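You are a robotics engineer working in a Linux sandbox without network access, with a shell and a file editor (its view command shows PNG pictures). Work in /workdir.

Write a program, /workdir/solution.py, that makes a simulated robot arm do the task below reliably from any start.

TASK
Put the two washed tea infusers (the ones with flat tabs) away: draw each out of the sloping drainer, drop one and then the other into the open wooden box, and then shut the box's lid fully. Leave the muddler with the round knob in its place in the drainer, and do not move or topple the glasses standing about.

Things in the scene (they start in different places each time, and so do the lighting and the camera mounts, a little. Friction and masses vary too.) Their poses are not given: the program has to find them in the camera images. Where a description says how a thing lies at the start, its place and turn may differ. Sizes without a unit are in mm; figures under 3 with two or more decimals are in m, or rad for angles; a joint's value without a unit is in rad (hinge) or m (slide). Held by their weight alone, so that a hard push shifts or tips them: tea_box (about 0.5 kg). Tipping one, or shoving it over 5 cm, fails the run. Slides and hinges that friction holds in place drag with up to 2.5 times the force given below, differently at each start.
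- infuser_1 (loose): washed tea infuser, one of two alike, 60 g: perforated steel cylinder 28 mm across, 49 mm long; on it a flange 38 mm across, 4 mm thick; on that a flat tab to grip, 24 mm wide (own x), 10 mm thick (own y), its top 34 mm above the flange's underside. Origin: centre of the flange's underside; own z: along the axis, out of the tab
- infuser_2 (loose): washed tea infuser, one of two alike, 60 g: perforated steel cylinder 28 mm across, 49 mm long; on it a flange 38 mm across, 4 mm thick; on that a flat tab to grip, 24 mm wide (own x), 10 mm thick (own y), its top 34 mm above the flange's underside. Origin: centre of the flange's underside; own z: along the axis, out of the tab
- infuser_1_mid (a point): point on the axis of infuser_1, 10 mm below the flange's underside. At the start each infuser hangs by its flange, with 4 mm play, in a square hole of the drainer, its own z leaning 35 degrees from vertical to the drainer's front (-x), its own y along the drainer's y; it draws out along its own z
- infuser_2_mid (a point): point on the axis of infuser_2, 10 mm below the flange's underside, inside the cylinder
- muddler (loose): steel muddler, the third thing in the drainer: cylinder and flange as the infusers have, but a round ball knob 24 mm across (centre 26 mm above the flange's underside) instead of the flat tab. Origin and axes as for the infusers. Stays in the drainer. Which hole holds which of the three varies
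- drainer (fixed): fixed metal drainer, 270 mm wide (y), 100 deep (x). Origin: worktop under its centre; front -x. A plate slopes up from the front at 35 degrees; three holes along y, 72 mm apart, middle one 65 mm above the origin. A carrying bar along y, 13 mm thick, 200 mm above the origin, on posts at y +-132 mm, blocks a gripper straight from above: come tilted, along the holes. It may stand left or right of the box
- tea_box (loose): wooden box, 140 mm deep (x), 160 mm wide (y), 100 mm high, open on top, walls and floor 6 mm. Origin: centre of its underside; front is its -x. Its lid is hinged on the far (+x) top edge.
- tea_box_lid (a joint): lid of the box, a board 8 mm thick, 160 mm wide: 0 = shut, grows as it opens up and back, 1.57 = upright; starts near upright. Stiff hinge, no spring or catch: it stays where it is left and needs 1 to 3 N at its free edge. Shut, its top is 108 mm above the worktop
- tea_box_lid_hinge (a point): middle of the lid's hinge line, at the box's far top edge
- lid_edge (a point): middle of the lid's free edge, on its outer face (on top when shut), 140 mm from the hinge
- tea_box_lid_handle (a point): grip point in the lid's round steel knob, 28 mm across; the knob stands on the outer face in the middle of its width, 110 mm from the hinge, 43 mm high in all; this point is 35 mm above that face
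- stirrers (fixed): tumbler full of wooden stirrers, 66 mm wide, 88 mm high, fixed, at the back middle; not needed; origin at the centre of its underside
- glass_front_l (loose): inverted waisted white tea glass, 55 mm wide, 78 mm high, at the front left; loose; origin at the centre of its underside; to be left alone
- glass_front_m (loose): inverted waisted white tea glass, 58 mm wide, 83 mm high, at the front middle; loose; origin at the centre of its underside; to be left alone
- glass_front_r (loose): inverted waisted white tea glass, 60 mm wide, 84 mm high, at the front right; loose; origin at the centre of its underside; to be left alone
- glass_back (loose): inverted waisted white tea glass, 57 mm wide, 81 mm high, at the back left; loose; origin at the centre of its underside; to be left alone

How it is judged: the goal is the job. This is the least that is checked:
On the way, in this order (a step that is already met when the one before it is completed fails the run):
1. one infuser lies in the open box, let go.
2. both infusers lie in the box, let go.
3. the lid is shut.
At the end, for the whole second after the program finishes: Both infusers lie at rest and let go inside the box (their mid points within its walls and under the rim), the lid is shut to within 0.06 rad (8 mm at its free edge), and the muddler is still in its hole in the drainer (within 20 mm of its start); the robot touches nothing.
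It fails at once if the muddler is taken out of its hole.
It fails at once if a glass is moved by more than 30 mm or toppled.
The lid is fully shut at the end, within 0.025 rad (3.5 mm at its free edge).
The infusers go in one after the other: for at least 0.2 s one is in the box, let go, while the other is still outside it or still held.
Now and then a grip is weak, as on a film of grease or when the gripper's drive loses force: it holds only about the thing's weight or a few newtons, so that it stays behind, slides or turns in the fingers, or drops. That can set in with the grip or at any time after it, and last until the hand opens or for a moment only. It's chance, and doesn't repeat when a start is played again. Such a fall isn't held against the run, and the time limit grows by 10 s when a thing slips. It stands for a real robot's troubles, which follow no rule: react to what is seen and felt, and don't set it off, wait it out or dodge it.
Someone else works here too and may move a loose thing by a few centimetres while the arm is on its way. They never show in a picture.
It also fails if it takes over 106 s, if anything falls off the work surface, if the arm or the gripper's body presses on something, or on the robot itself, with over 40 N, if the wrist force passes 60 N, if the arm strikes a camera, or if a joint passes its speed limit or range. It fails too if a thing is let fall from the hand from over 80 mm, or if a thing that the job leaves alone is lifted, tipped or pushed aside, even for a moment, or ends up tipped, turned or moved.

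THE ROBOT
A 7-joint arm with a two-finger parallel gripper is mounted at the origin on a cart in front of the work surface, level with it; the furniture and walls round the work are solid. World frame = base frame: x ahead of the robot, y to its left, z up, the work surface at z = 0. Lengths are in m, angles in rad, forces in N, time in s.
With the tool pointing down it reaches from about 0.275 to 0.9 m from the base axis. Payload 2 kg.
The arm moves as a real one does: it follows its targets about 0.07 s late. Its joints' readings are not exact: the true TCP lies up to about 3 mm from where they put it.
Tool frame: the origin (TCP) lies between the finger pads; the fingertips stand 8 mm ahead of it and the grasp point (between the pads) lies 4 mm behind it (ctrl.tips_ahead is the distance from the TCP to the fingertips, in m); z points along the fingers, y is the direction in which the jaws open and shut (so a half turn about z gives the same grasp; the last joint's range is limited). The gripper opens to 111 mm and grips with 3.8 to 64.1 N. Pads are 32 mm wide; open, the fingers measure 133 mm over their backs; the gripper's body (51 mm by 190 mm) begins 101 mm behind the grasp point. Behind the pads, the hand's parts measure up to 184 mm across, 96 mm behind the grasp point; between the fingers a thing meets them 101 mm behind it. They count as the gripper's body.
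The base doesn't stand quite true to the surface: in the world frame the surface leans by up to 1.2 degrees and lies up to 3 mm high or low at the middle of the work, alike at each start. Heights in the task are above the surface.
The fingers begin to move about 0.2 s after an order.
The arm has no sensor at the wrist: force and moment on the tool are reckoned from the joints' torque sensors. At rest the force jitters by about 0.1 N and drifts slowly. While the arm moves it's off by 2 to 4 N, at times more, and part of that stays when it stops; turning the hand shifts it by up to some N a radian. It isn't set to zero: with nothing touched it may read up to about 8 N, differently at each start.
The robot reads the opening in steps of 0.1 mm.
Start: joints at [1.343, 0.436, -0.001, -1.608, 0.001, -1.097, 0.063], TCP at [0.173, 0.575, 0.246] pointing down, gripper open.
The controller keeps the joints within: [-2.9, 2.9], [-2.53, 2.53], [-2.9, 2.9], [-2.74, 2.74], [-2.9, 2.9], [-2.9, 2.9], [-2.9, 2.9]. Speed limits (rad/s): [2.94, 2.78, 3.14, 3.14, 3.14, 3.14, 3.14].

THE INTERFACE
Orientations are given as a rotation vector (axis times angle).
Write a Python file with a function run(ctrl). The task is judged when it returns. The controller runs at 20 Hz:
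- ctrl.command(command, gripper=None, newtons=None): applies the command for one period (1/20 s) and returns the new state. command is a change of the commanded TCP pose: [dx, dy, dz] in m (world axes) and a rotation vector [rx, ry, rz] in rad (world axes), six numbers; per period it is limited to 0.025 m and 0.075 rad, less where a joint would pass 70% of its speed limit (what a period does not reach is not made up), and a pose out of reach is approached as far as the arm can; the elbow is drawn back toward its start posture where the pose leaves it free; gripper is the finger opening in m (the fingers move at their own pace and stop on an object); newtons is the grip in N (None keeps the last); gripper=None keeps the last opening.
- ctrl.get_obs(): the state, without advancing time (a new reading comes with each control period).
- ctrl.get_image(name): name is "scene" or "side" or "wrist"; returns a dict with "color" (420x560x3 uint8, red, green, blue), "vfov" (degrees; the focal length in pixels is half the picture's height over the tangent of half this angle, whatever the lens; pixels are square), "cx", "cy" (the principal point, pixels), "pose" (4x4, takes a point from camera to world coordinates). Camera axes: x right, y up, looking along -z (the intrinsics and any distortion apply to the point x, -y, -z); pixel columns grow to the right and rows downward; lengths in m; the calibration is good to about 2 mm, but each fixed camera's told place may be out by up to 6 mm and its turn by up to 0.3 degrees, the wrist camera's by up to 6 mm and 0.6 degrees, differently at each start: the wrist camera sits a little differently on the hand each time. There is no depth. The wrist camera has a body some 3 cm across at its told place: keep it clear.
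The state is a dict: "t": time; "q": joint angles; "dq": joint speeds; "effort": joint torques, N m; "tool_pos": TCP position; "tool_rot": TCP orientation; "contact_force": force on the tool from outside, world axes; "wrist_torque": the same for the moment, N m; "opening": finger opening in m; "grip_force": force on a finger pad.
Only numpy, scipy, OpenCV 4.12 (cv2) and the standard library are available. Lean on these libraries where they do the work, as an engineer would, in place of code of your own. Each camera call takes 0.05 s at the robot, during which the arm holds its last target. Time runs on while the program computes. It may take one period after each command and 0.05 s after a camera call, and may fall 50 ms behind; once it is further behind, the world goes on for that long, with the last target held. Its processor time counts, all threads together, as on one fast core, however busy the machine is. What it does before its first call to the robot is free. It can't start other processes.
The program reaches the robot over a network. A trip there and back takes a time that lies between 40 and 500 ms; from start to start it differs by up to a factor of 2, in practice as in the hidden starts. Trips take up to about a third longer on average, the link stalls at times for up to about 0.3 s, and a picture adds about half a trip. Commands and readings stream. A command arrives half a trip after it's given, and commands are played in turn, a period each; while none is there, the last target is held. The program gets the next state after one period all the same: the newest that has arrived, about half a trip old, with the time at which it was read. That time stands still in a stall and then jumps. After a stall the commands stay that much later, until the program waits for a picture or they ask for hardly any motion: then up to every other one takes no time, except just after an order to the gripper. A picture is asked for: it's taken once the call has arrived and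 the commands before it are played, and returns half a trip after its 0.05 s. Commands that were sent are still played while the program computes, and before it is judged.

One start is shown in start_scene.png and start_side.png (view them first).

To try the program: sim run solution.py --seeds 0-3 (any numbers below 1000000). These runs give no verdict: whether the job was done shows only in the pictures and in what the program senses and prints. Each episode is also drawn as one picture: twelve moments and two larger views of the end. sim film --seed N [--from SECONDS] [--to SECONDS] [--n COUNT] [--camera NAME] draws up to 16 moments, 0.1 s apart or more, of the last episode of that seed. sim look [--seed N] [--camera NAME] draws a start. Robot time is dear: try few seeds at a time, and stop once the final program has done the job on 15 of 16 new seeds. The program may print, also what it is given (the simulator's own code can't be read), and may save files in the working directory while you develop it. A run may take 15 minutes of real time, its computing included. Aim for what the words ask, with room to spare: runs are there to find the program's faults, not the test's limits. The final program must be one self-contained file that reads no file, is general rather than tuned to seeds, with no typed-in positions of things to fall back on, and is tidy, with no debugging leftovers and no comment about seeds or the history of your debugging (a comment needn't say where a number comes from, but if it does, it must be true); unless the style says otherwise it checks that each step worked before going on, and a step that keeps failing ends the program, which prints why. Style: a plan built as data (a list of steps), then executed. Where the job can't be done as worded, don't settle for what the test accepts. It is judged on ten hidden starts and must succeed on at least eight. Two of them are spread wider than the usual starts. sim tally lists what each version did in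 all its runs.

View /workdir/start_scene.png

View /workdir/start_side.png

```bash
cd /workdir; ls -la; sim --help; sim run --help; sim look --help; sim film --help; nproc; python3 -V
```

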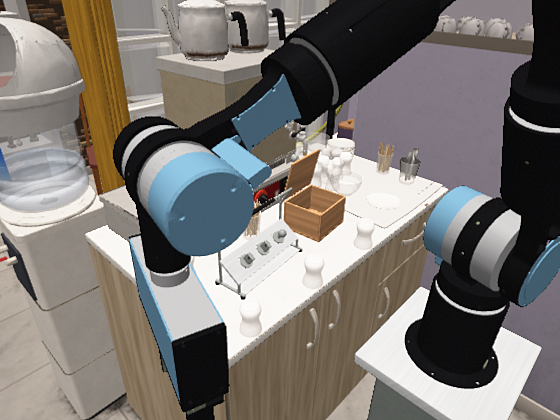

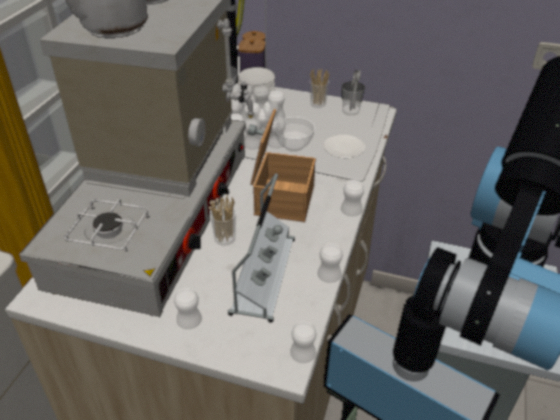

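```text
total 704
drwxr-xr-x  3 agent agent   4096 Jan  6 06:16 .
drwxr-xr-x 23 root  root    4096 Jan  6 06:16 ..
drwxr-xr-x  2 agent agent   4096 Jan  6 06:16 pics
-rw-r--r--  1 agent agent 361150 Jan  1  1970 start_scene.png
-rw-r--r--  1 agent agent 340418 Jan  1  1970 start_side.png
usage: sim [-h] {run,look,film,tally} ...

positional arguments:
  {run,look,film,tally}

options:
  -h, --help            show this help message and exit
usage: sim run [-h] [--seeds SEEDS] [--film] program

positional arguments:
  program

options:
  -h, --help     show this help message and exit
  --seeds SEEDS
  --film
usage: sim look [-h] [--seed SEED] [--camera CAMERA]

options:
  -h, --help       show this help message and exit
  --seed SEED
  --camera CAMERA
usage: sim film [-h] [--seed SEED] [--from START] [--to STOP] [--n N]
                [--camera CAMERA]

options:
  -h, --help       show this help message and exit
  --seed SEED
  --from START
  --to STOP
  --n N
  --camera CAMERA
4
Python 3.13.15
```

```bash
cd /workdir; for s in 0 1 2 3 4 5; do sim look --seed $s; done; sim look --seed 0 --camera wrist; ls pics; sim tally; python3 -c "import cv2,scipy,numpy;print(cv2.__version__,scipy.__version__,numpy.__version__)"; pip list 2>/dev/null
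```

```text
picture: /workdir/pics/look_1.png
picture: /workdir/pics/look_2.png
picture: /workdir/pics/look_3.png
picture: /workdir/pics/look_4.png
picture: /workdir/pics/look_5.png
picture: /workdir/pics/look_6.png
picture: /workdir/pics/look_7.png
look_1.png
look_2.png
look_3.png
look_4.png
look_5.png
look_6.png
look_7.png
no runs yet
4.12.0 1.16.1 2.3.5
```

View /workdir/pics/look_1.png

View /workdir/pics/look_2.png

View /workdir/pics/look_7.png

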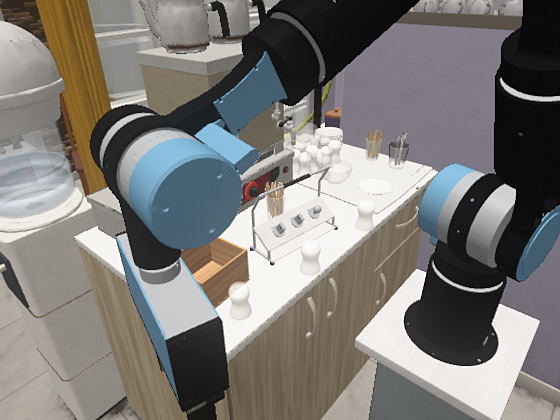

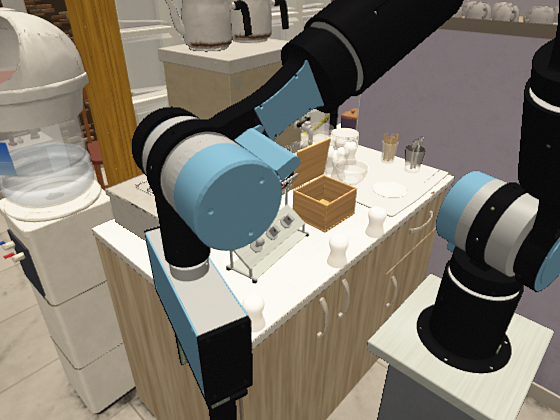

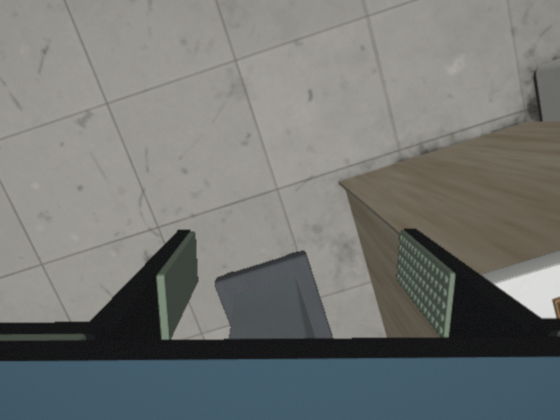

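```bash
cd /workdir; mkdir -p dev data; cat > dev/p0.py <<'E'
import numpy as np, pickle, cv2
np.set_printoptions(precision=4,suppress=True,linewidth=150)
def run(ctrl):
    o=ctrl.get_obs(); print(o); print([a for a in dir(ctrl) if not a.startswith('_')], ctrl.tips_ahead)
    from scipy.spatial.transform import Rotation as R
    T=np.eye(4);T[:3,:3]=R.from_rotvec(o['tool_rot']).as_matrix();T[:3,3]=o['tool_pos'];print(T)
    for n in ['scene','side','wrist']:
        im=ctrl.get_image(n); print(n,{k:v for k,v in im.items() if k!='color'}, ctrl.get_obs()['t'])
    print(np.linalg.inv(T)@im['pose'])
E
sim run dev/p0.py --seeds 0
```

```bash
cd /workdir; for s in 0 1 2 3 4 5 6 7 8 9 10 11; do sim look --seed $s --camera side; done >/dev/null; python3 -c "
import cv2,numpy as np
I=[cv2.imread(f'pics/look_{i}.png') for i in range(8,20)]
cv2.imwrite('data/m.png',np.vstack([np.hstack([x[60:400,60:460] for x in I[r*4:r*4+4]]) for r in range(3)]))"
```

View /workdir/data/m.png

```text
seed 0: ran (2.31 s)
  peaks (forces smoothed over 0.04 s; joint_speed as a share of its limit): {'wrist_N': 0.02, 'joint_speed': 0.0}
  printed:
    {'t': 0.0, 'q': array([ 1.3434,  0.437 , -0.0011, -1.609 ,  0.0007, -1.0971,  0.063 ]), 'dq': array([-0.0008, -0.0006, -0.0011,  0.0001,  0.001 ,  0.001 , -0.0003]), 'effort': array([  0.0565, -42.206 ,  -1.9728,  14.0544,  -0.3877,  -0.9773,  -0.1718]), 'tool_pos': array([0.1724, 0.5742, 0.2458]), 'tool_rot': array([ 2.5201,  1.8745, -0.002 ]), 'contact_force': array([ 2.187 ,  2.9639, -4.8855]), 'wrist_torque': array([ 0.3759, -0.5685, -0.178 ]), 'grip_force': 0.0, 'opening': 0.11114199999999999}
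    ['MotionError', 'command', 'get_image', 'get_obs', 'tips_ahead'] 0.008
    [[ 0.2876  0.9577 -0.0005  0.1724]
     [ 0.9577 -0.2876 -0.0014  0.5742]
     [-0.0015 -0.0001 -1.      0.2458]
     [ 0.      0.      0.      1.    ]]
    scene {'vfov': 54.63862691260989, 'cx': 273.2713041900113, 'cy': 203.81854079665231, 'pose': array([[-0.7568,  0.3293, -0.5647, -0.1322],
           [-0.6535, -0.4028,  0.6409,  0.7347],
           [-0.0164,  0.854 ,  0.52  ,  0.7313],
           [ 0.    ,  0.    ,  0.    ,  1.    ]])} 0.225
    side {'vfov': 40.06560846974528, 'cx': 270.83849986065235, 'cy': 210.30244428678108, 'pose': array([[-0.9532,  0.1964, -0.23  ,  0.2066],
           [-0.3024, -0.6137,  0.7293,  0.9909],
           [ 0.0021,  0.7647,  0.6444,  1.0103],
           [ 0.    ,  0.    ,  0.    ,  1.    ]])} 0.575
    wrist {'vfov': 59.033148770080984, 'cx': 277.1149757778725, 'cy': 204.90708162091263, 'pose': array([[ 0.9575,  0.281 ,  0.0653,  0.1845],
           [-0.2885,  0.9329,  0.2155,  0.6444],
           [-0.0003, -0.2252,  0.9743,  0.4349],
           [ 0.    ,  0.    ,  0.    ,  1.    ]])} 0.8833
    [[-0.0009  0.9747  0.2237  0.0704]
     [ 1.      0.0008  0.0004 -0.0086]
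     [ 0.0002  0.2237 -0.9747 -0.1893]
     [ 0.      0.      0.      1.    ]]
1 run
```

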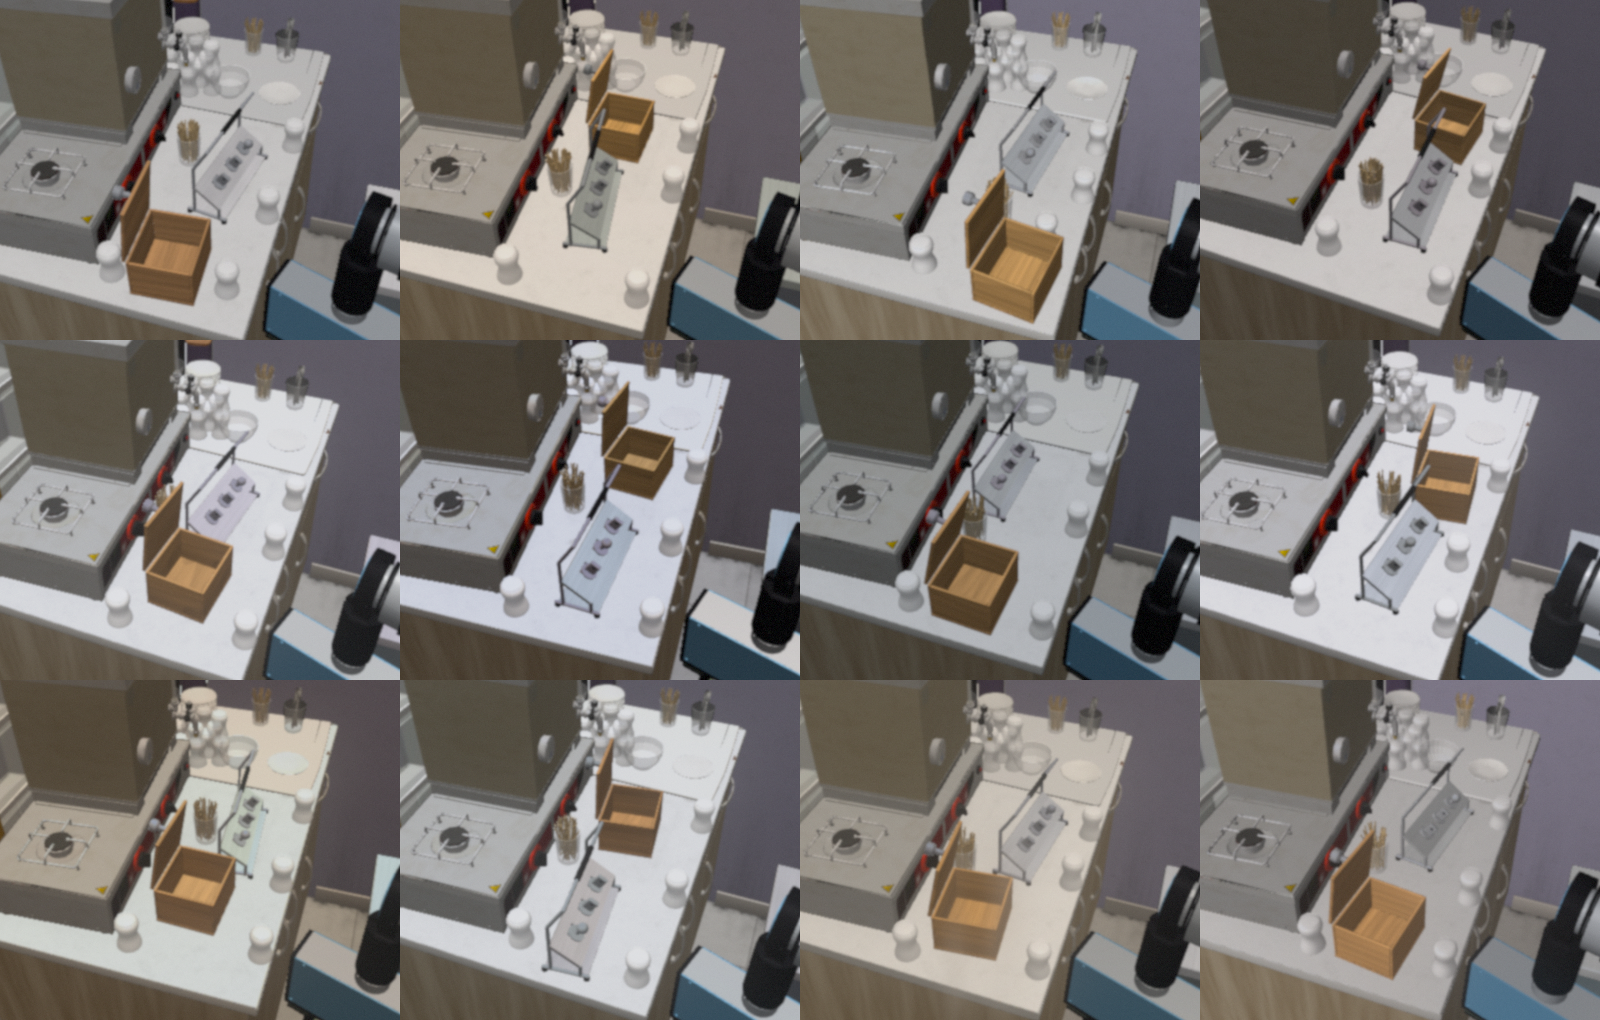

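```bash
cd /workdir; cat > dev/p1.py <<'E'
import numpy as np, pickle, cv2, time, os
from scipy.spatial.transform import Rotation as R
np.set_printoptions(precision=4,suppress=True,linewidth=150)
def rot(yaw,tilt):
    return R.from_euler('z',yaw)*R.from_euler('y',-tilt)*R.from_euler('x',np.pi)
def run(ctrl):
    log=[];ims=[]
    o=ctrl.get_obs(); P=o['tool_pos'].copy(); Q=R.from_rotvec(o['tool_rot'])
    def go(p,q,v=0.3,w=0.8):
        nonlocal P,Q
        p=np.array(p);d=p-P;r=(q*Q.inv()).as_rotvec()
        n=int(max(np.linalg.norm(d)/v,np.linalg.norm(r)/w)*1.5*20)+4
        s=np.linspace(0,1,n+1);s=s*s*(3-2*s)
        for k in np.diff(s): log.append(ctrl.command(np.r_[d*k,r*k]))
        P,Q=p,q
    def snap(names=('wrist',)):
        for k in range(10): log.append(ctrl.command(np.zeros(6)))
        for n in names:
            im=ctrl.get_image(n);o=ctrl.get_obs();ims.append((n,im,o))
        print(o['t'],o['tool_pos']-P,(R.from_rotvec(o['tool_rot'])*Q.inv()).as_rotvec(),o['q'],o['contact_force'])
    go([0.40,0.32,0.36],rot(0.5,0.1))
    go([0.48,0.14,0.36],rot(0.0,0.25));snap()
    go([0.48,0.0,0.36],rot(0.0,0.25));snap(('wrist','scene','side'))
    go([0.48,-0.14,0.36],rot(0.0,0.25));snap()
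    go([0.46,-0.14,0.28],rot(0.0,0.55));snap(('wrist','scene','side'))
    go([0.46,0.14,0.28],rot(0.0,0.55));snap(('wrist','scene','side'))
    k=len([f for f in os.listdir('data') if f.startswith('a')])
    pickle.dump((log,ims),open(f'data/a{k}.pkl','wb'))
E
sim run dev/p1.py --seeds 0-1; ls data pics
```

```text
seed 0: ran (14.77 s)
  peaks (forces smoothed over 0.04 s; joint_speed as a share of its limit): {'wrist_N': 1.29, 'joint_speed': 0.53}
  printed:
    3.8833 [0.0004 0.0004 0.0008] [ 0.0004 -0.002  -0.0002] [ 0.7587  0.0989 -0.3456 -1.8263 -0.0809 -0.9928  0.4552] [ 7.2776 -3.8565 -3.1433]
    6.3 [0.0002 0.0005 0.0009] [ 0.     -0.002   0.0001] [ 0.4522  0.0509 -0.3578 -1.8626 -0.0076 -0.9805  0.1004] [ 7.5813 -3.9041 -3.4594]
    8.0667 [0.0002 0.0005 0.0008] [ 0.0003 -0.0016  0.0001] [ 0.0789  0.099  -0.3492 -1.8029  0.1177 -1.0052 -0.3158] [ 9.1459 -3.4312 -3.8686]
    10.2833 [0.0003 0.0006 0.0008] [-0.     -0.0018  0.0003] [-0.0405  0.004  -0.3025 -2.1807  0.4069 -0.4649 -0.6625] [ 6.5911 -4.5064 -0.663 ]
    13.3667 [0.0002 0.0004 0.0005] [ 0.     -0.001  -0.0003] [ 0.1441 -0.1172  0.4037 -2.4115 -0.5959 -0.4266  1.0524] [ 7.4893 -3.1963 -1.0789]
seed 1: ran (14.89 s)
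  peaks (forces smoothed over 0.04 s; joint_speed as a share of its limit): {'wrist_N': 1.3, 'joint_speed': 0.53}
  printed:
    3.8667 [0.0003 0.0005 0.0008] [ 0.0004 -0.0019 -0.    ] [ 0.7589  0.099  -0.3456 -1.8263 -0.0809 -0.9928  0.4552] [-6.4823 -2.2712 -2.6434]
    6.35 [0.0002 0.0005 0.0009] [ 0.0001 -0.002   0.0001] [ 0.4522  0.0509 -0.3578 -1.8626 -0.0076 -0.9805  0.1004] [-6.9732 -2.8    -1.2609]
    8.1167 [0.0002 0.0006 0.0008] [ 0.0004 -0.0016  0.0001] [ 0.0789  0.099  -0.3492 -1.8029  0.1177 -1.0053 -0.3158] [-6.2491 -3.7228 -1.1604]
    10.4167 [0.0002 0.0005 0.0008] [-0.     -0.0017  0.0001] [-0.0404  0.004  -0.3027 -2.1807  0.4068 -0.4649 -0.6625] [-7.0334 -3.2378 -2.9588]
    13.4917 [0.0002 0.0004 0.0005] [ 0.     -0.001  -0.0003] [ 0.1441 -0.1172  0.4037 -2.4115 -0.5959 -0.4266  1.0524] [-7.3547 -3.2297 -2.3809]
seed 0 drawn, picture: /workdir/pics/film_3_0.png
seed 1 drawn, picture: /workdir/pics/film_3_1.png
2 run
data:
a0.pkl
a1.pkl
m.png

pics:
film_3_0.png
film_3_1.png
look_1.png
look_10.png
look_11.png
look_12.png
look_13.png
look_14.png
look_15.png
look_16.png
look_17.png
look_18.png
look_19.png
look_2.png
look_3.png
look_4.png
look_5.png
look_6.png
look_7.png
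look_8.png
look_9.png
```

```bash
cd /workdir; cat > dev/show.py <<'E'
import pickle,sys,cv2,numpy as np
def grid(I,c=3):
    I=list(I)
    while len(I)%c: I.append(I[0]*0)
    return np.vstack([np.hstack(I[i:i+c]) for i in range(0,len(I),c)])
if __name__=='__main__':
    log,ims=pickle.load(open(sys.argv[1],'rb'))
    cv2.imwrite(sys.argv[2],grid([im['color'][...,::-1] for n,im,o in ims],int(sys.argv[3]) if len(sys.argv)>3 else 3))
E
python3 dev/show.py data/a0.pkl data/m0.png;python3 dev/show.py data/a1.pkl data/m1.png
```

View /workdir/data/m0.png

View /workdir/data/m1.png

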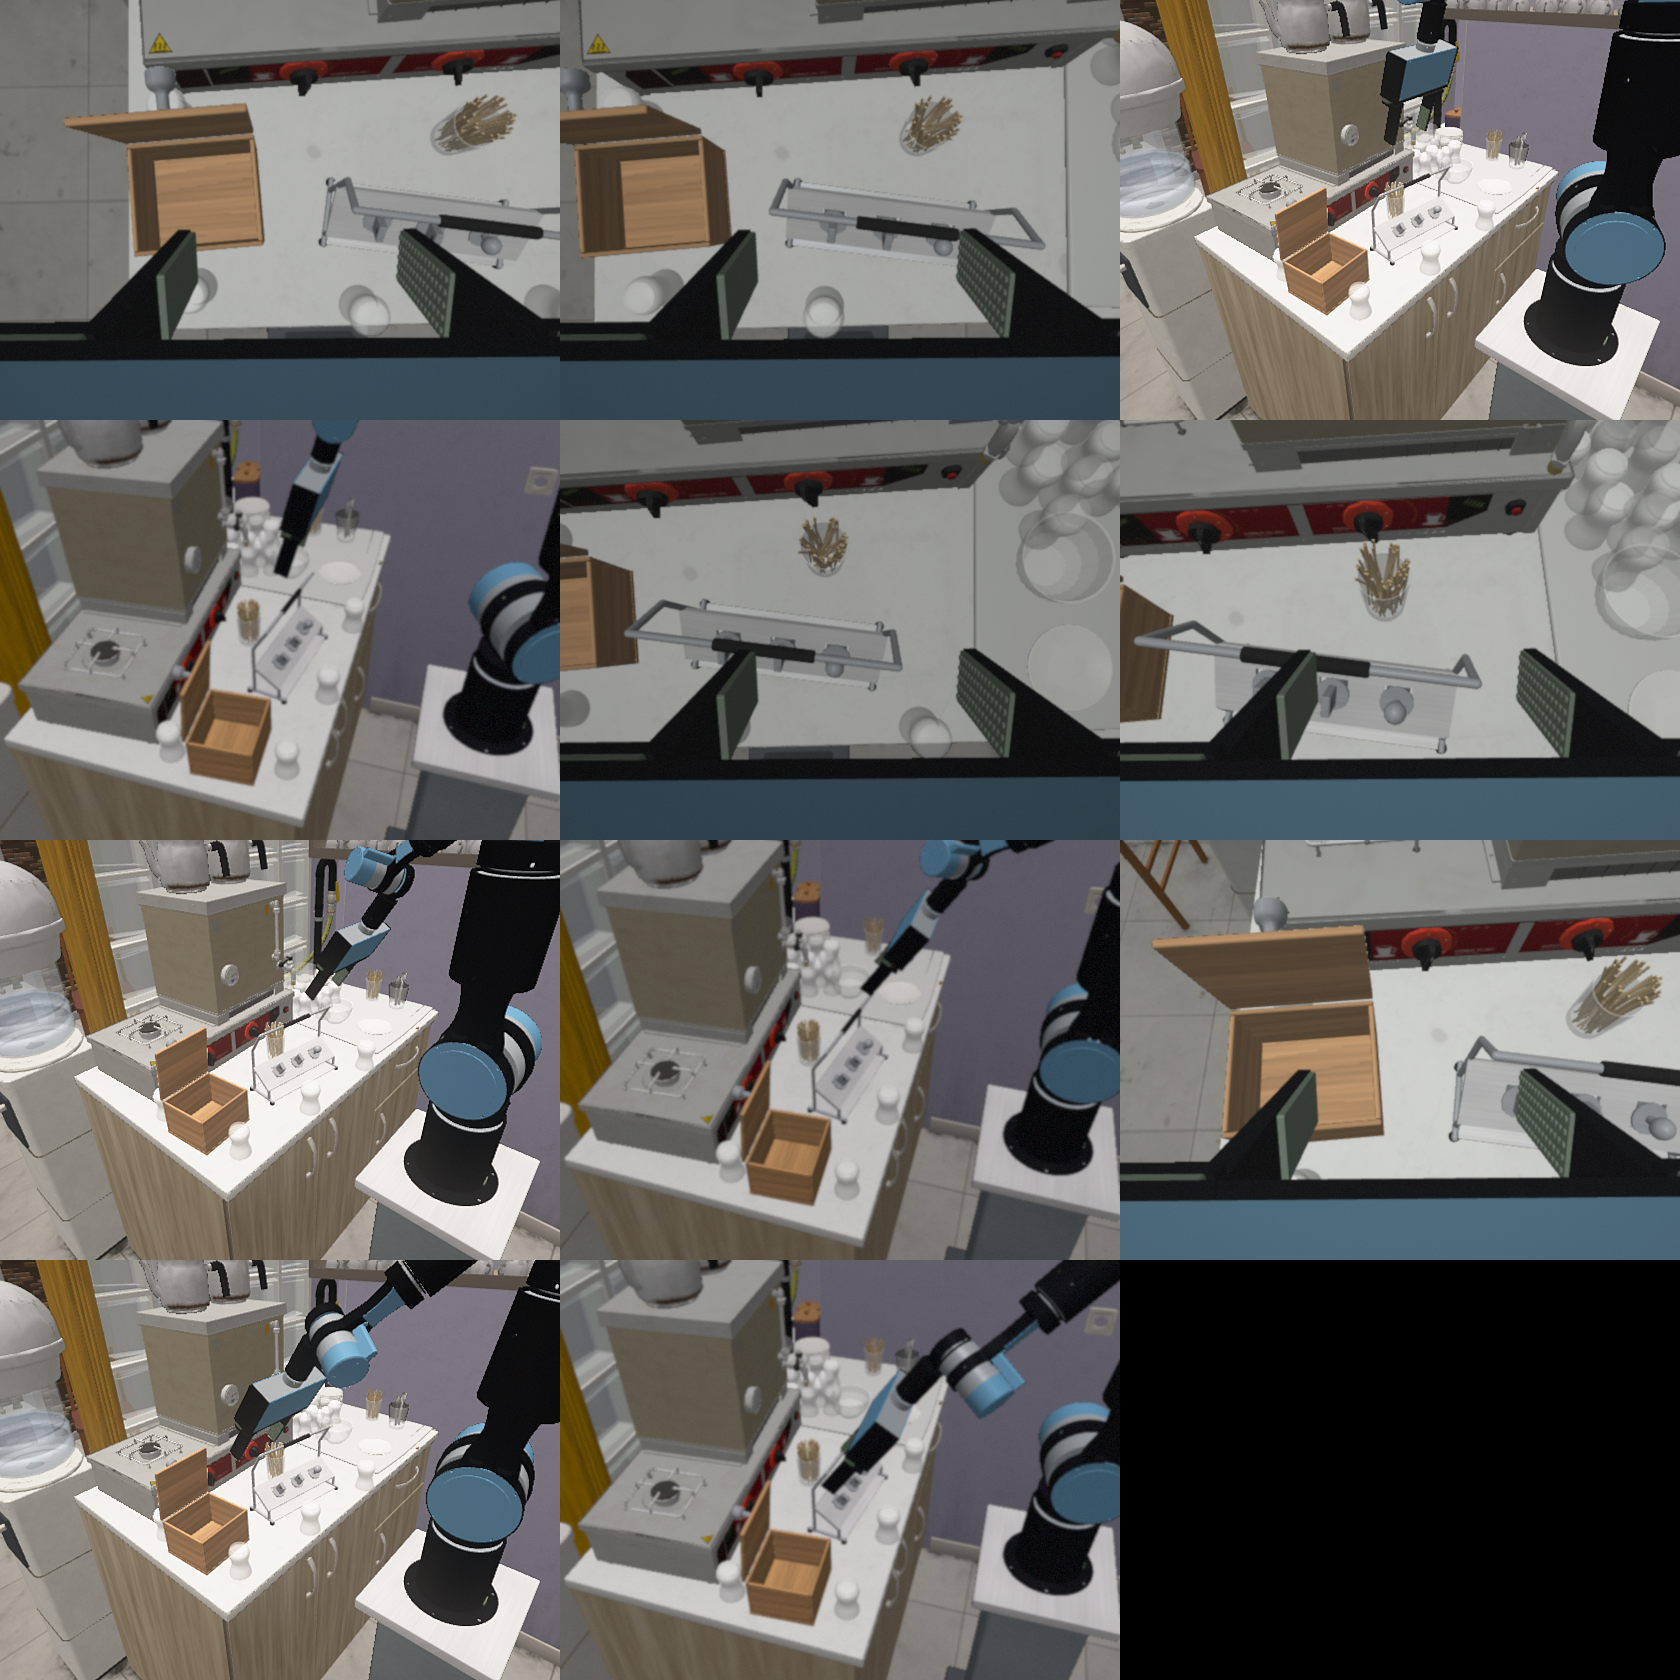

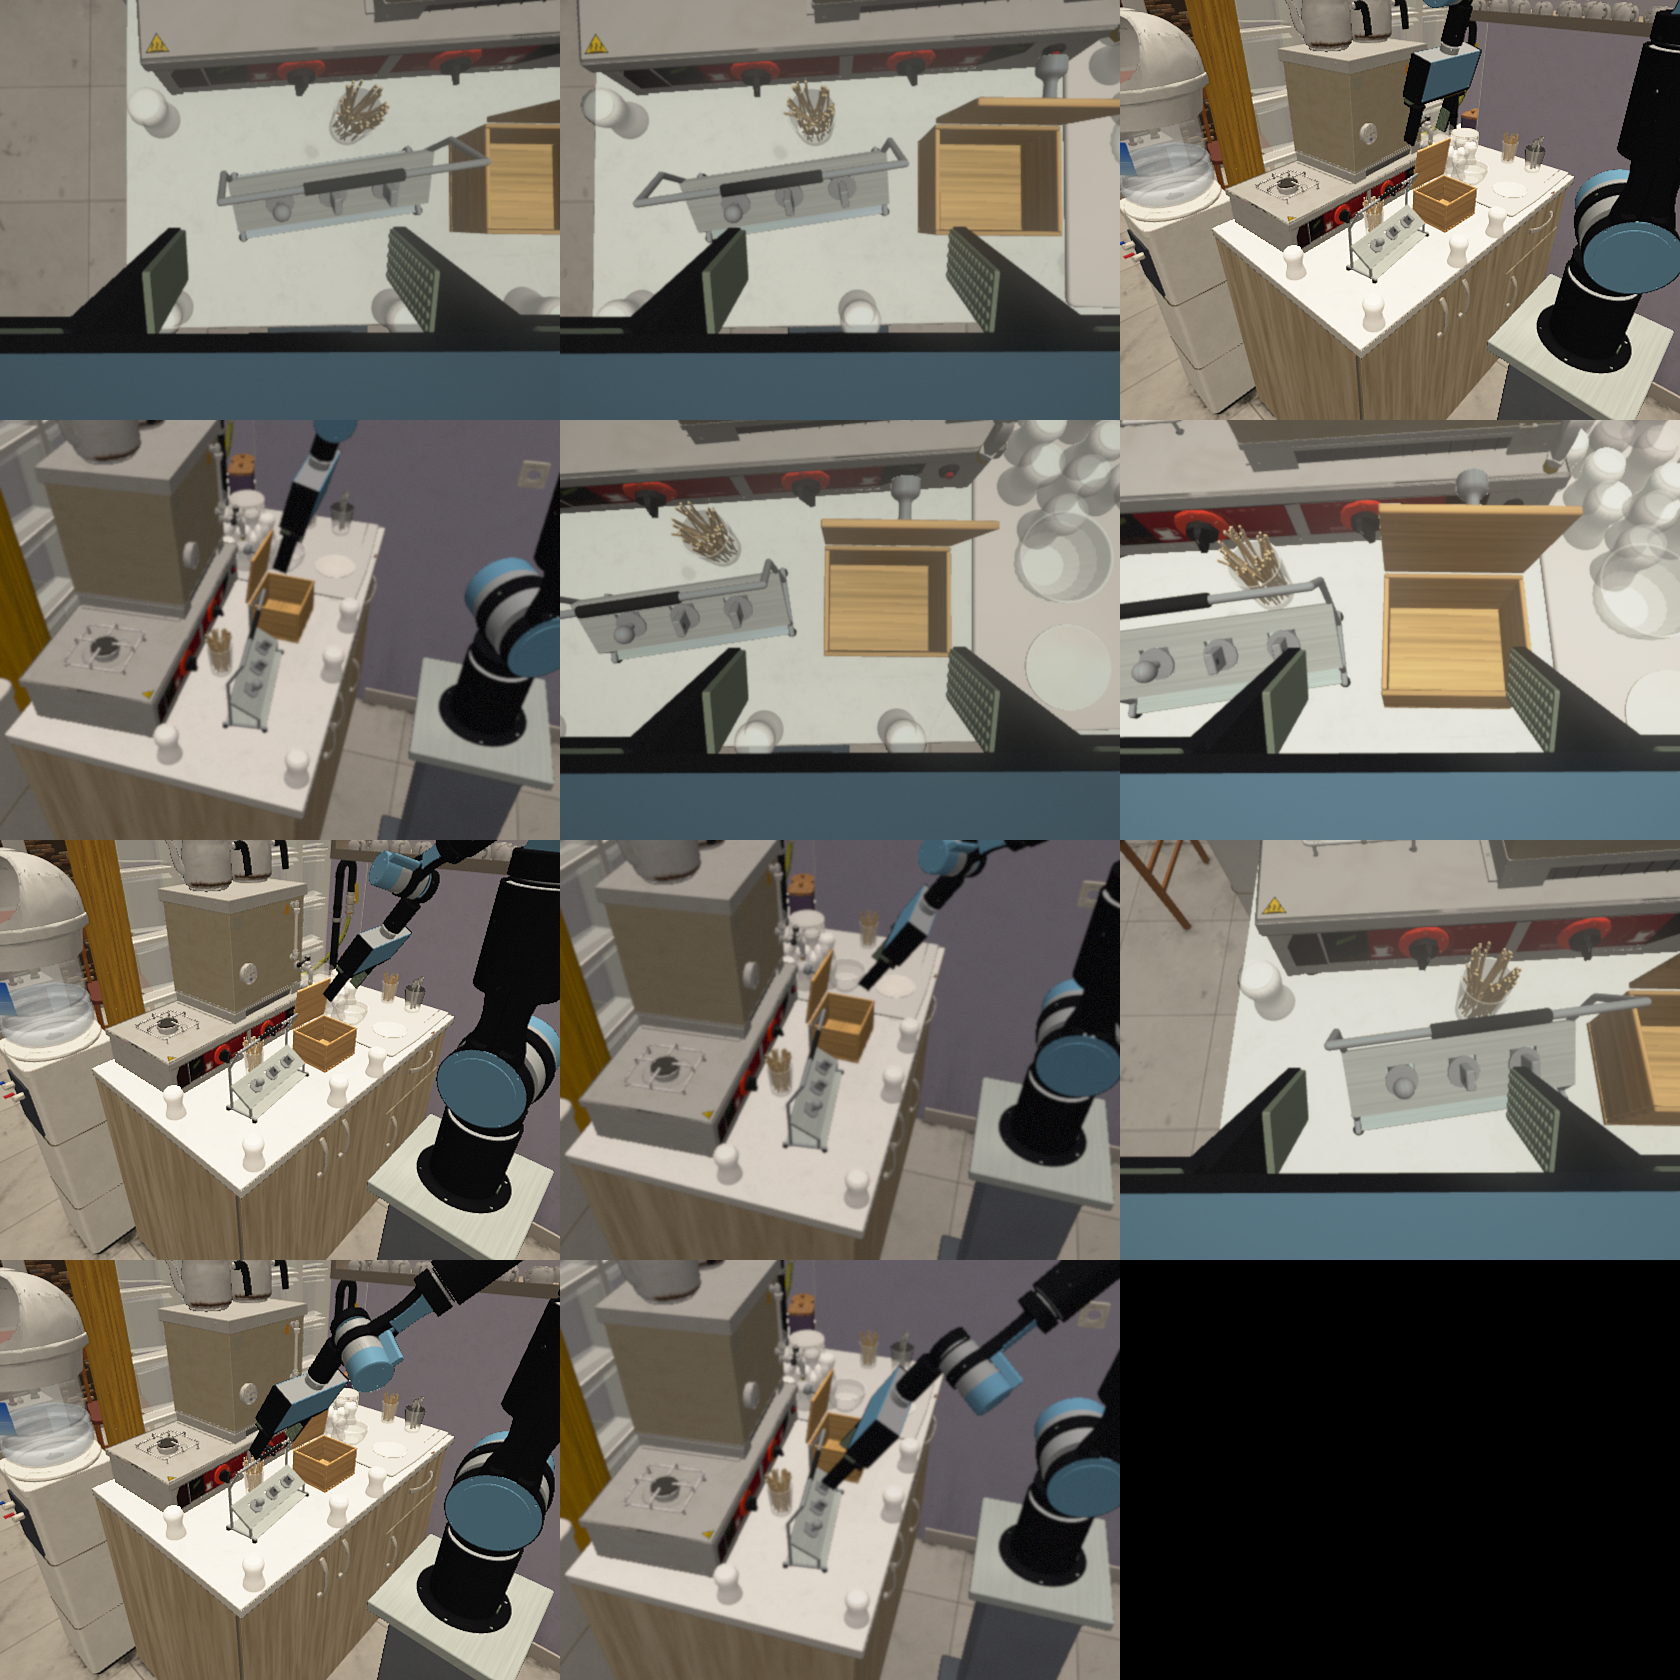

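```bash
cd /workdir; cat > dev/kin.py <<'E'
import pickle,numpy as np
from scipy.spatial.transform import Rotation as R
from scipy.optimize import least_squares
np.set_printoptions(precision=4,suppress=True,linewidth=150)
log,ims=pickle.load(open('data/a0.pkl','rb'))
def fk(q,p):
    ax='zyzyzyz'; sg=[1,1,1,-1,1,-1,1]
    Rm=np.eye(3);x=np.zeros(3)
    off={1:[0,0,p[0]],3:[p[4],0,p[1]],5:[p[5],p[7],p[2]]}
    for i in range(7):
        if i in off: x=x+Rm@off[i]
        Rm=Rm@R.from_euler(ax[i],sg[i]*q[i]).as_matrix()
    return x+Rm@[p[6],0,p[3]],Rm
L=log[::4]
r=least_squares(lambda p:np.concatenate([fk(o['q'],p)[0]-o['tool_pos'] for o in L]),[.3,.4,.4,.3,0,0,0,0])
print(r.x,np.abs(r.fun).max())
for o in L[::20]: print((fk(o['q'],r.x)[1].T@R.from_rotvec(o['tool_rot']).as_matrix()).ravel())
for f in 'a0','a1':
    log,ims=pickle.load(open(f'data/{f}.pkl','rb'))
    for n,im,o in ims[:3]:
        T=np.eye(4);T[:3,:3]=R.from_rotvec(o['tool_rot']).as_matrix();T[:3,3]=o['tool_pos']
        print(n,im['vfov'],im['cx'],im['cy']);
        if n=='wrist':print((np.linalg.inv(T)@im['pose'])[:3])
    print(np.array([o['t'] for o in log[:30]]))
E
python3 dev/kin.py; python3 -c "
import pickle,cv2,numpy as np
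from dev.show import grid
I=[]
for f,k,x,y in [('a0',1,190,130),('a0',5,100,190),('a1',8,200,120),('a1',1,60,110)]:
    im=pickle.load(open(f'data/{f}.pkl','rb'))[1][k][1]['color']
    I.append(cv2.resize(im[y:y+180,x:x+300,::-1],None,fx=3,fy=3,interpolation=cv2.INTER_CUBIC))
for f,k,x,y in [('a0',2,220,150),('a1',2,190,170)]:
    im=pickle.load(open(f'data/{f}.pkl','rb'))[1][k][1]['color']
    I.append(cv2.resize(im[y:y+108,x:x+180,::-1],None,fx=5,fy=5,interpolation=cv2.INTER_CUBIC))
cv2.imwrite('data/z.png',grid(I,2))"
```

View /workdir/data/z.png

```text
[ 0.2659  0.5591  0.3854  0.3877 -0.0195 -0.0377 -0.0052 -0.0455] 0.04995978480674307
[-1. -0. -0.  0. -1. -0. -0. -0.  1.]
[-1.  0.  0.  0. -1.  0.  0. -0.  1.]
[-1. -0. -0.  0. -1.  0. -0.  0.  1.]
wrist 59.033148770080984 277.1149757778725 204.90708162091263
[[-0.0002  0.9746  0.2239  0.0703]
 [ 1.      0.0002  0.0002 -0.0089]
 [ 0.0001  0.2239 -0.9746 -0.1892]]
wrist 59.033148770080984 277.1149757778725 204.90708162091263
[[ 0.0001  0.9746  0.2238  0.0703]
 [ 1.     -0.0002  0.0004 -0.0091]
 [ 0.0005  0.2238 -0.9746 -0.1893]]
scene 54.63862691260989 273.2713041900113 203.81854079665231
[0.     0.     0.0417 0.1167 0.1583 0.2083 0.25   0.2667 0.3417 0.3917 0.45   0.5    0.5583 0.6    0.65   0.7167 0.7167 0.8    0.8417 0.875  0.925
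 1.0167 1.0583 1.1167 1.1667 1.2    1.2417 1.2917 1.3583 1.3917]
wrist 59.033148770080984 277.1149757778725 204.90708162091263
[[-0.0004  0.9746  0.2238  0.0703]
 [ 1.      0.0003  0.0002 -0.0089]
 [ 0.0001  0.2238 -0.9746 -0.1893]]
wrist 59.033148770080984 277.1149757778725 204.90708162091263
[[ 0.0002  0.9746  0.2238  0.0703]
 [ 1.     -0.0003  0.0005 -0.0092]
 [ 0.0006  0.2238 -0.9746 -0.1893]]
scene 54.63862691260989 273.2713041900113 203.81854079665231
[0.     0.     0.0417 0.1167 0.1667 0.2167 0.2667 0.3083 0.3583 0.4    0.45   0.5167 0.525  0.575  0.6417 0.6833 0.7333 0.8167 0.825  0.8583 0.9667
 1.     1.05   1.1167 1.1333 1.175  1.2667 1.3167 1.3583 1.4   ]
```

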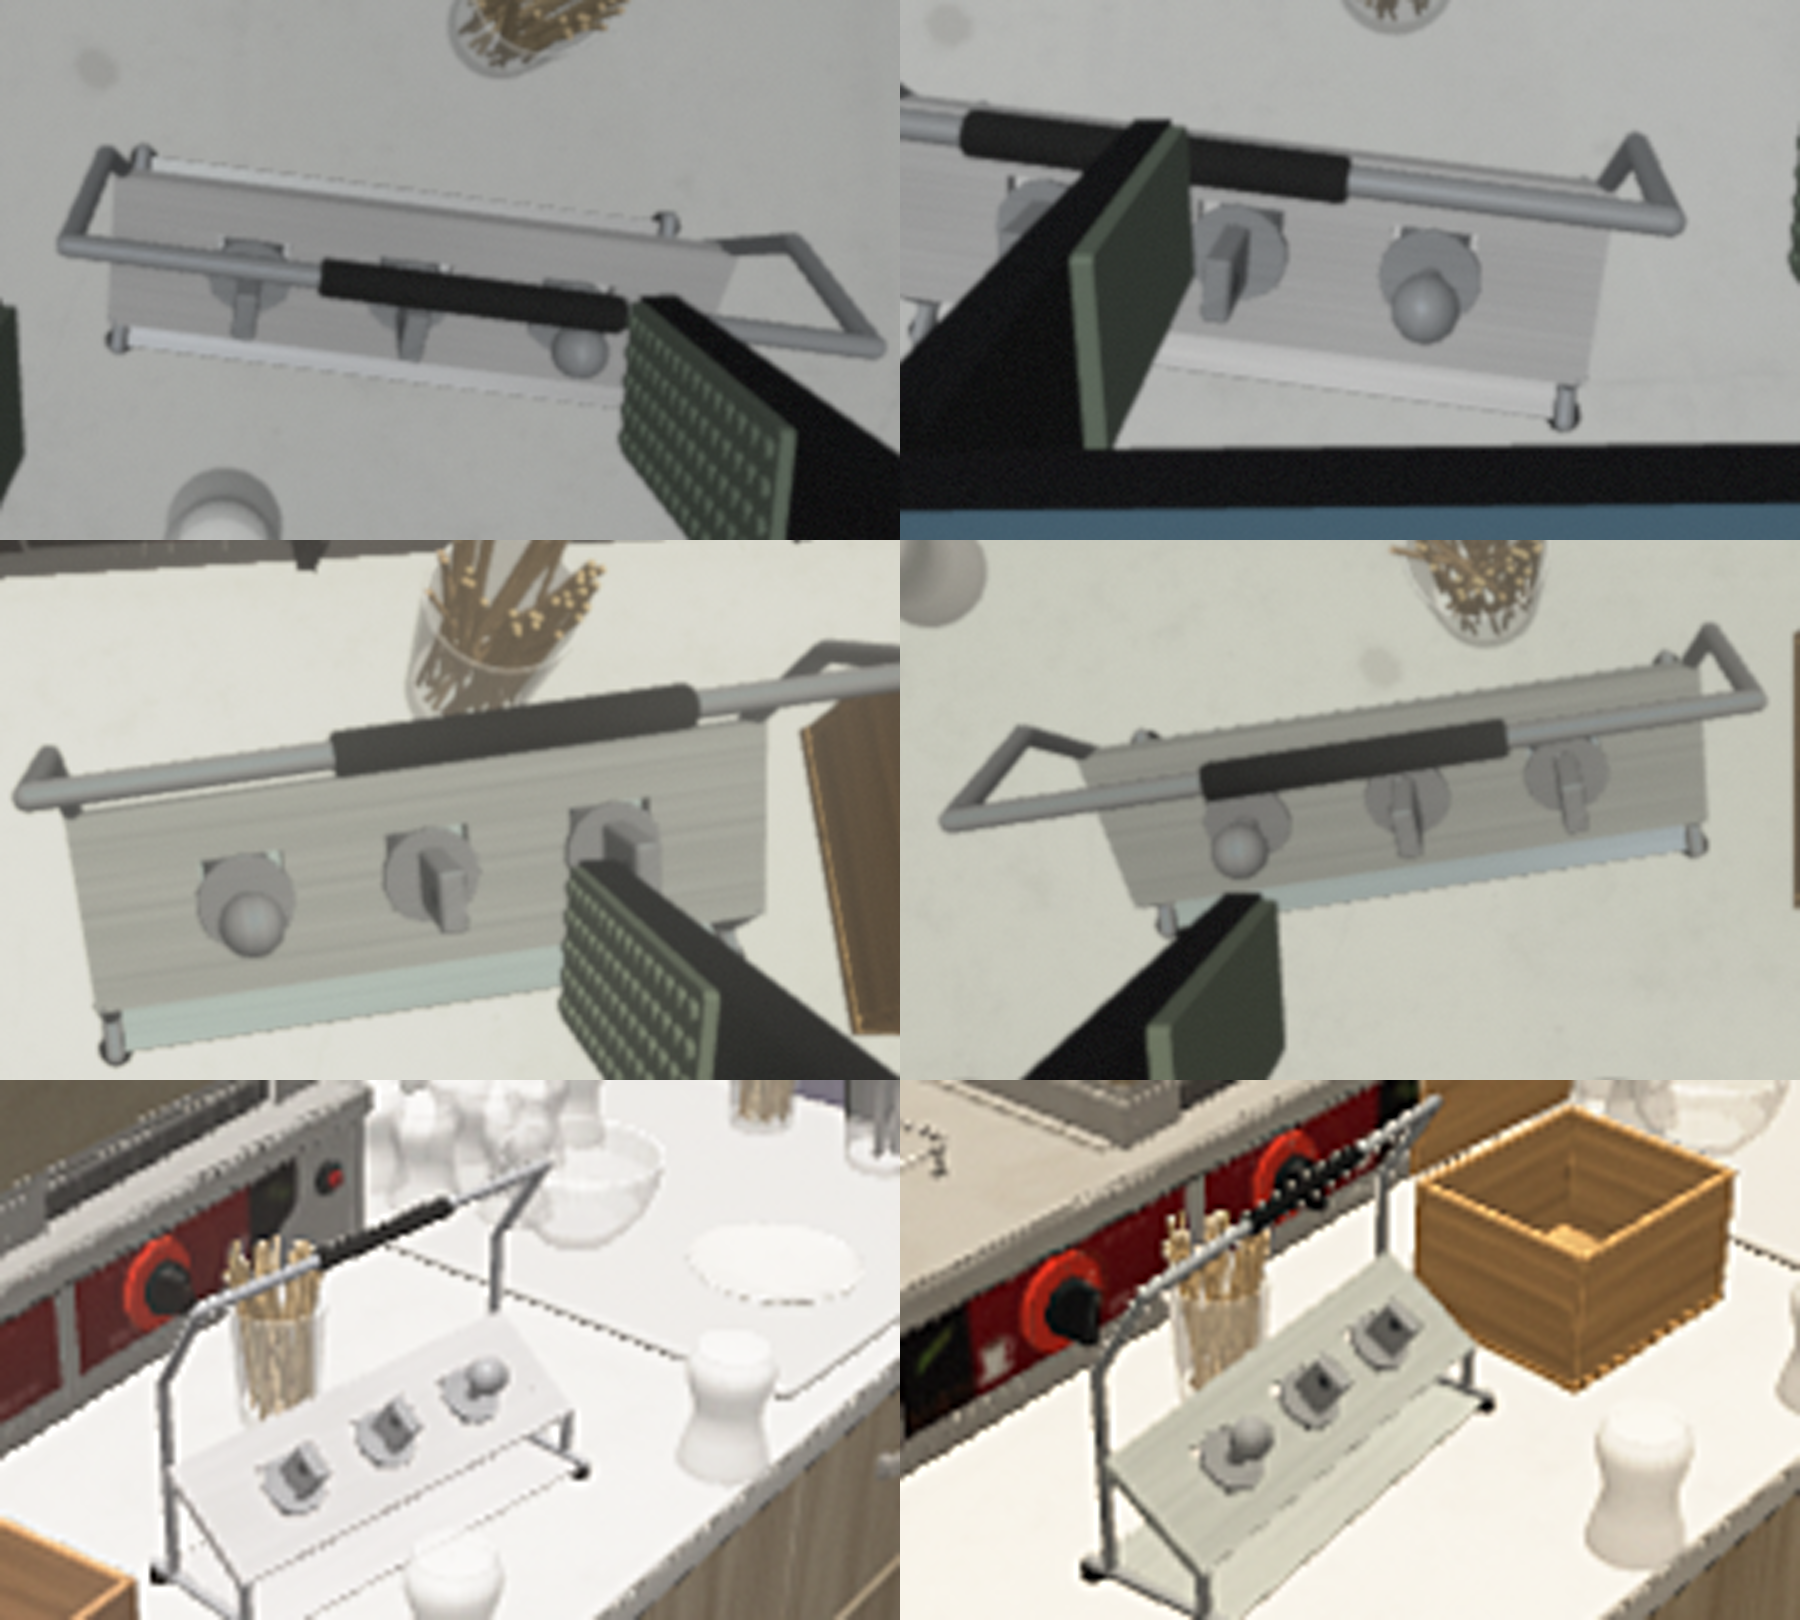

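```bash
cd /workdir; cat > dev/kin.py <<'E'
import pickle,numpy as np
from scipy.spatial.transform import Rotation as R
from scipy.optimize import least_squares
np.set_printoptions(precision=4,suppress=True,linewidth=150)
log,ims=pickle.load(open('data/a0.pkl','rb'))
def fk(q,p,sg):
    ax='zyzyzyz'
    Rm=np.eye(3);x=np.zeros(3);p=p.reshape(-1,3)
    for i in range(7):
        Rm=Rm@R.from_euler(ax[i],sg[i]*q[i]).as_matrix()
        x=x+Rm@p[i]
    return x,Rm
L=log[::4]
sg=[1,1,1,-1,1,-1,1]
r=least_squares(lambda p:np.concatenate([fk(o['q'],p,sg)[0]-o['tool_pos'] for o in L]+[p*1e-3*np.tile([1,1,.01],7)]),np.zeros(21))
print(r.x.reshape(-1,3),np.abs(r.fun).max())
E
python3 dev/kin.py
cat > dev/tri.py <<'E'
import pickle,numpy as np
np.set_printoptions(precision=4,suppress=True,linewidth=150)
def ray(im,u,v):
    f=210/np.tan(np.radians(im['vfov']/2));d=im['pose'][:3,:3]@[(u-im['cx'])/f,-(v-im['cy'])/f,-1];return im['pose'][:3,3],d/np.linalg.norm(d)
def tri(rs):
    A=sum(np.eye(3)-np.outer(d,d) for o,d in rs);b=sum((np.eye(3)-np.outer(d,d))@o for o,d in rs);x=np.linalg.solve(A,b)
    return x,[round(np.linalg.norm(np.cross(x-o,d))*1e3,1) for o,d in rs]
ims=pickle.load(open('data/a1.pkl','rb'))[1]
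A=lambda u,v:ray(ims[8][1],200+u/3-.33,120+(v-540)/3-.33)
B=lambda u,v:ray(ims[1][1],60+(u-900)/3-.33,110+(v-540)/3-.33)
C=lambda u,v:ray(ims[2][1],190+(u-900)/5-.4,170+(v-1080)/5-.4)
for n,rs in dict(gripL=[A(335,755),B(1203,782)],gripR=[A(698,705),B(1507,737)],barL=[A(25,797),B(950,821)],kneeL=[A(50,757),B(1025,735),C(1100,1365)],
  kneeR=[A(825,650),B(1710,632)],ball=[A(252,923),B(1239,851),C(1252,1436)],footFL=[A(115,1050),B(1167,926)],plateBL=[A(65,815),B(1078,760),C(1108,1465)],plateFL=[A(97,1010),B(1135,905)],plateBR=[A(767,718),B(1697,662),C(1390,1255)],plateFR=[A(765,910),B(1706,818),C(1475,1345)],
  fl2=[A(432,873),B(1407,797)],footFR=[B(1696,845),C(1485,1405)],barR=[B(1757,698),C(1437,1100)]).items():
    x,e=tri(rs)
    if n=='gripL':g0=x
    if n=='gripR':
        c=(g0+x)/2;y=(g0-x)/np.linalg.norm(g0-x);X=np.cross(y,[0,0,1]);print('len',np.linalg.norm(g0-x),c)
    print(n,x,e, '' if n=='gripL' else np.array([(x-c)@X,(x-c)@y,x[2]]))
E
python3 dev/tri.py
```

```text
[[-0.      0.045   0.3076]
 [ 0.      0.045   0.2641]
 [-0.     -0.039   0.2641]
 [-0.     -0.039   0.2111]
 [ 0.     -0.025   0.2111]
 [-0.     -0.025   0.1736]
 [-0.     -0.      0.1736]] 4.499983796224922e-05
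gripL [0.5246 0.1221 0.2051] [np.float64(0.1), np.float64(0.1)] 
len 0.09865280480731024 [0.5319 0.0733 0.2048]
gripR [0.5392 0.0245 0.2044] [np.float64(0.0), np.float64(0.0)] [-0.     -0.0493  0.2044]
barL [0.5122 0.2023 0.207 ] [np.float64(0.3), np.float64(0.3)] [-0.0005  0.1306  0.207 ]
kneeL [0.5466 0.2078 0.1454] [np.float64(0.4), np.float64(0.5), np.float64(0.5)] [0.0344 0.1305 0.1454]
kneeR [ 0.5862 -0.0498  0.1409] [np.float64(0.3), np.float64(0.3)] [ 0.0356 -0.1301  0.1409]
ball [0.5039 0.1429 0.088 ] [np.float64(1.3), np.float64(1.1), np.float64(0.5)] [-0.0174  0.0723  0.088 ]
footFL [0.467  0.1962 0.0235] [np.float64(0.2), np.float64(0.2)] [-0.0461  0.1299  0.0235]
plateBL [0.5431 0.2116 0.0873] [np.float64(2.7), np.float64(1.7), np.float64(1.5)] [0.0314 0.1344 0.0873]
plateFL [0.4786 0.2002 0.0545] [np.float64(0.3), np.float64(0.3)] [-0.034   0.1324  0.0545]
plateBR [ 0.5848 -0.0556  0.0795] [np.float64(3.2), np.float64(2.6), np.float64(2.8)] [ 0.0334 -0.136   0.0795]
plateFR [ 0.5193 -0.0638  0.0381] [np.float64(2.4), np.float64(1.6), np.float64(1.2)] [-0.0326 -0.1348  0.0381]
fl2 [0.5269 0.074  0.0735] [np.float64(0.3), np.float64(0.3)] [-0.0048  0.0006  0.0735]
footFR [ 0.5067 -0.0622 -0.0013] [np.float64(0.6), np.float64(0.6)] [-0.0449 -0.1317 -0.0013]
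barR [ 0.5524 -0.0583  0.1951] [np.float64(0.9), np.float64(0.9)] [ 0.0009 -0.1332  0.1951]
```

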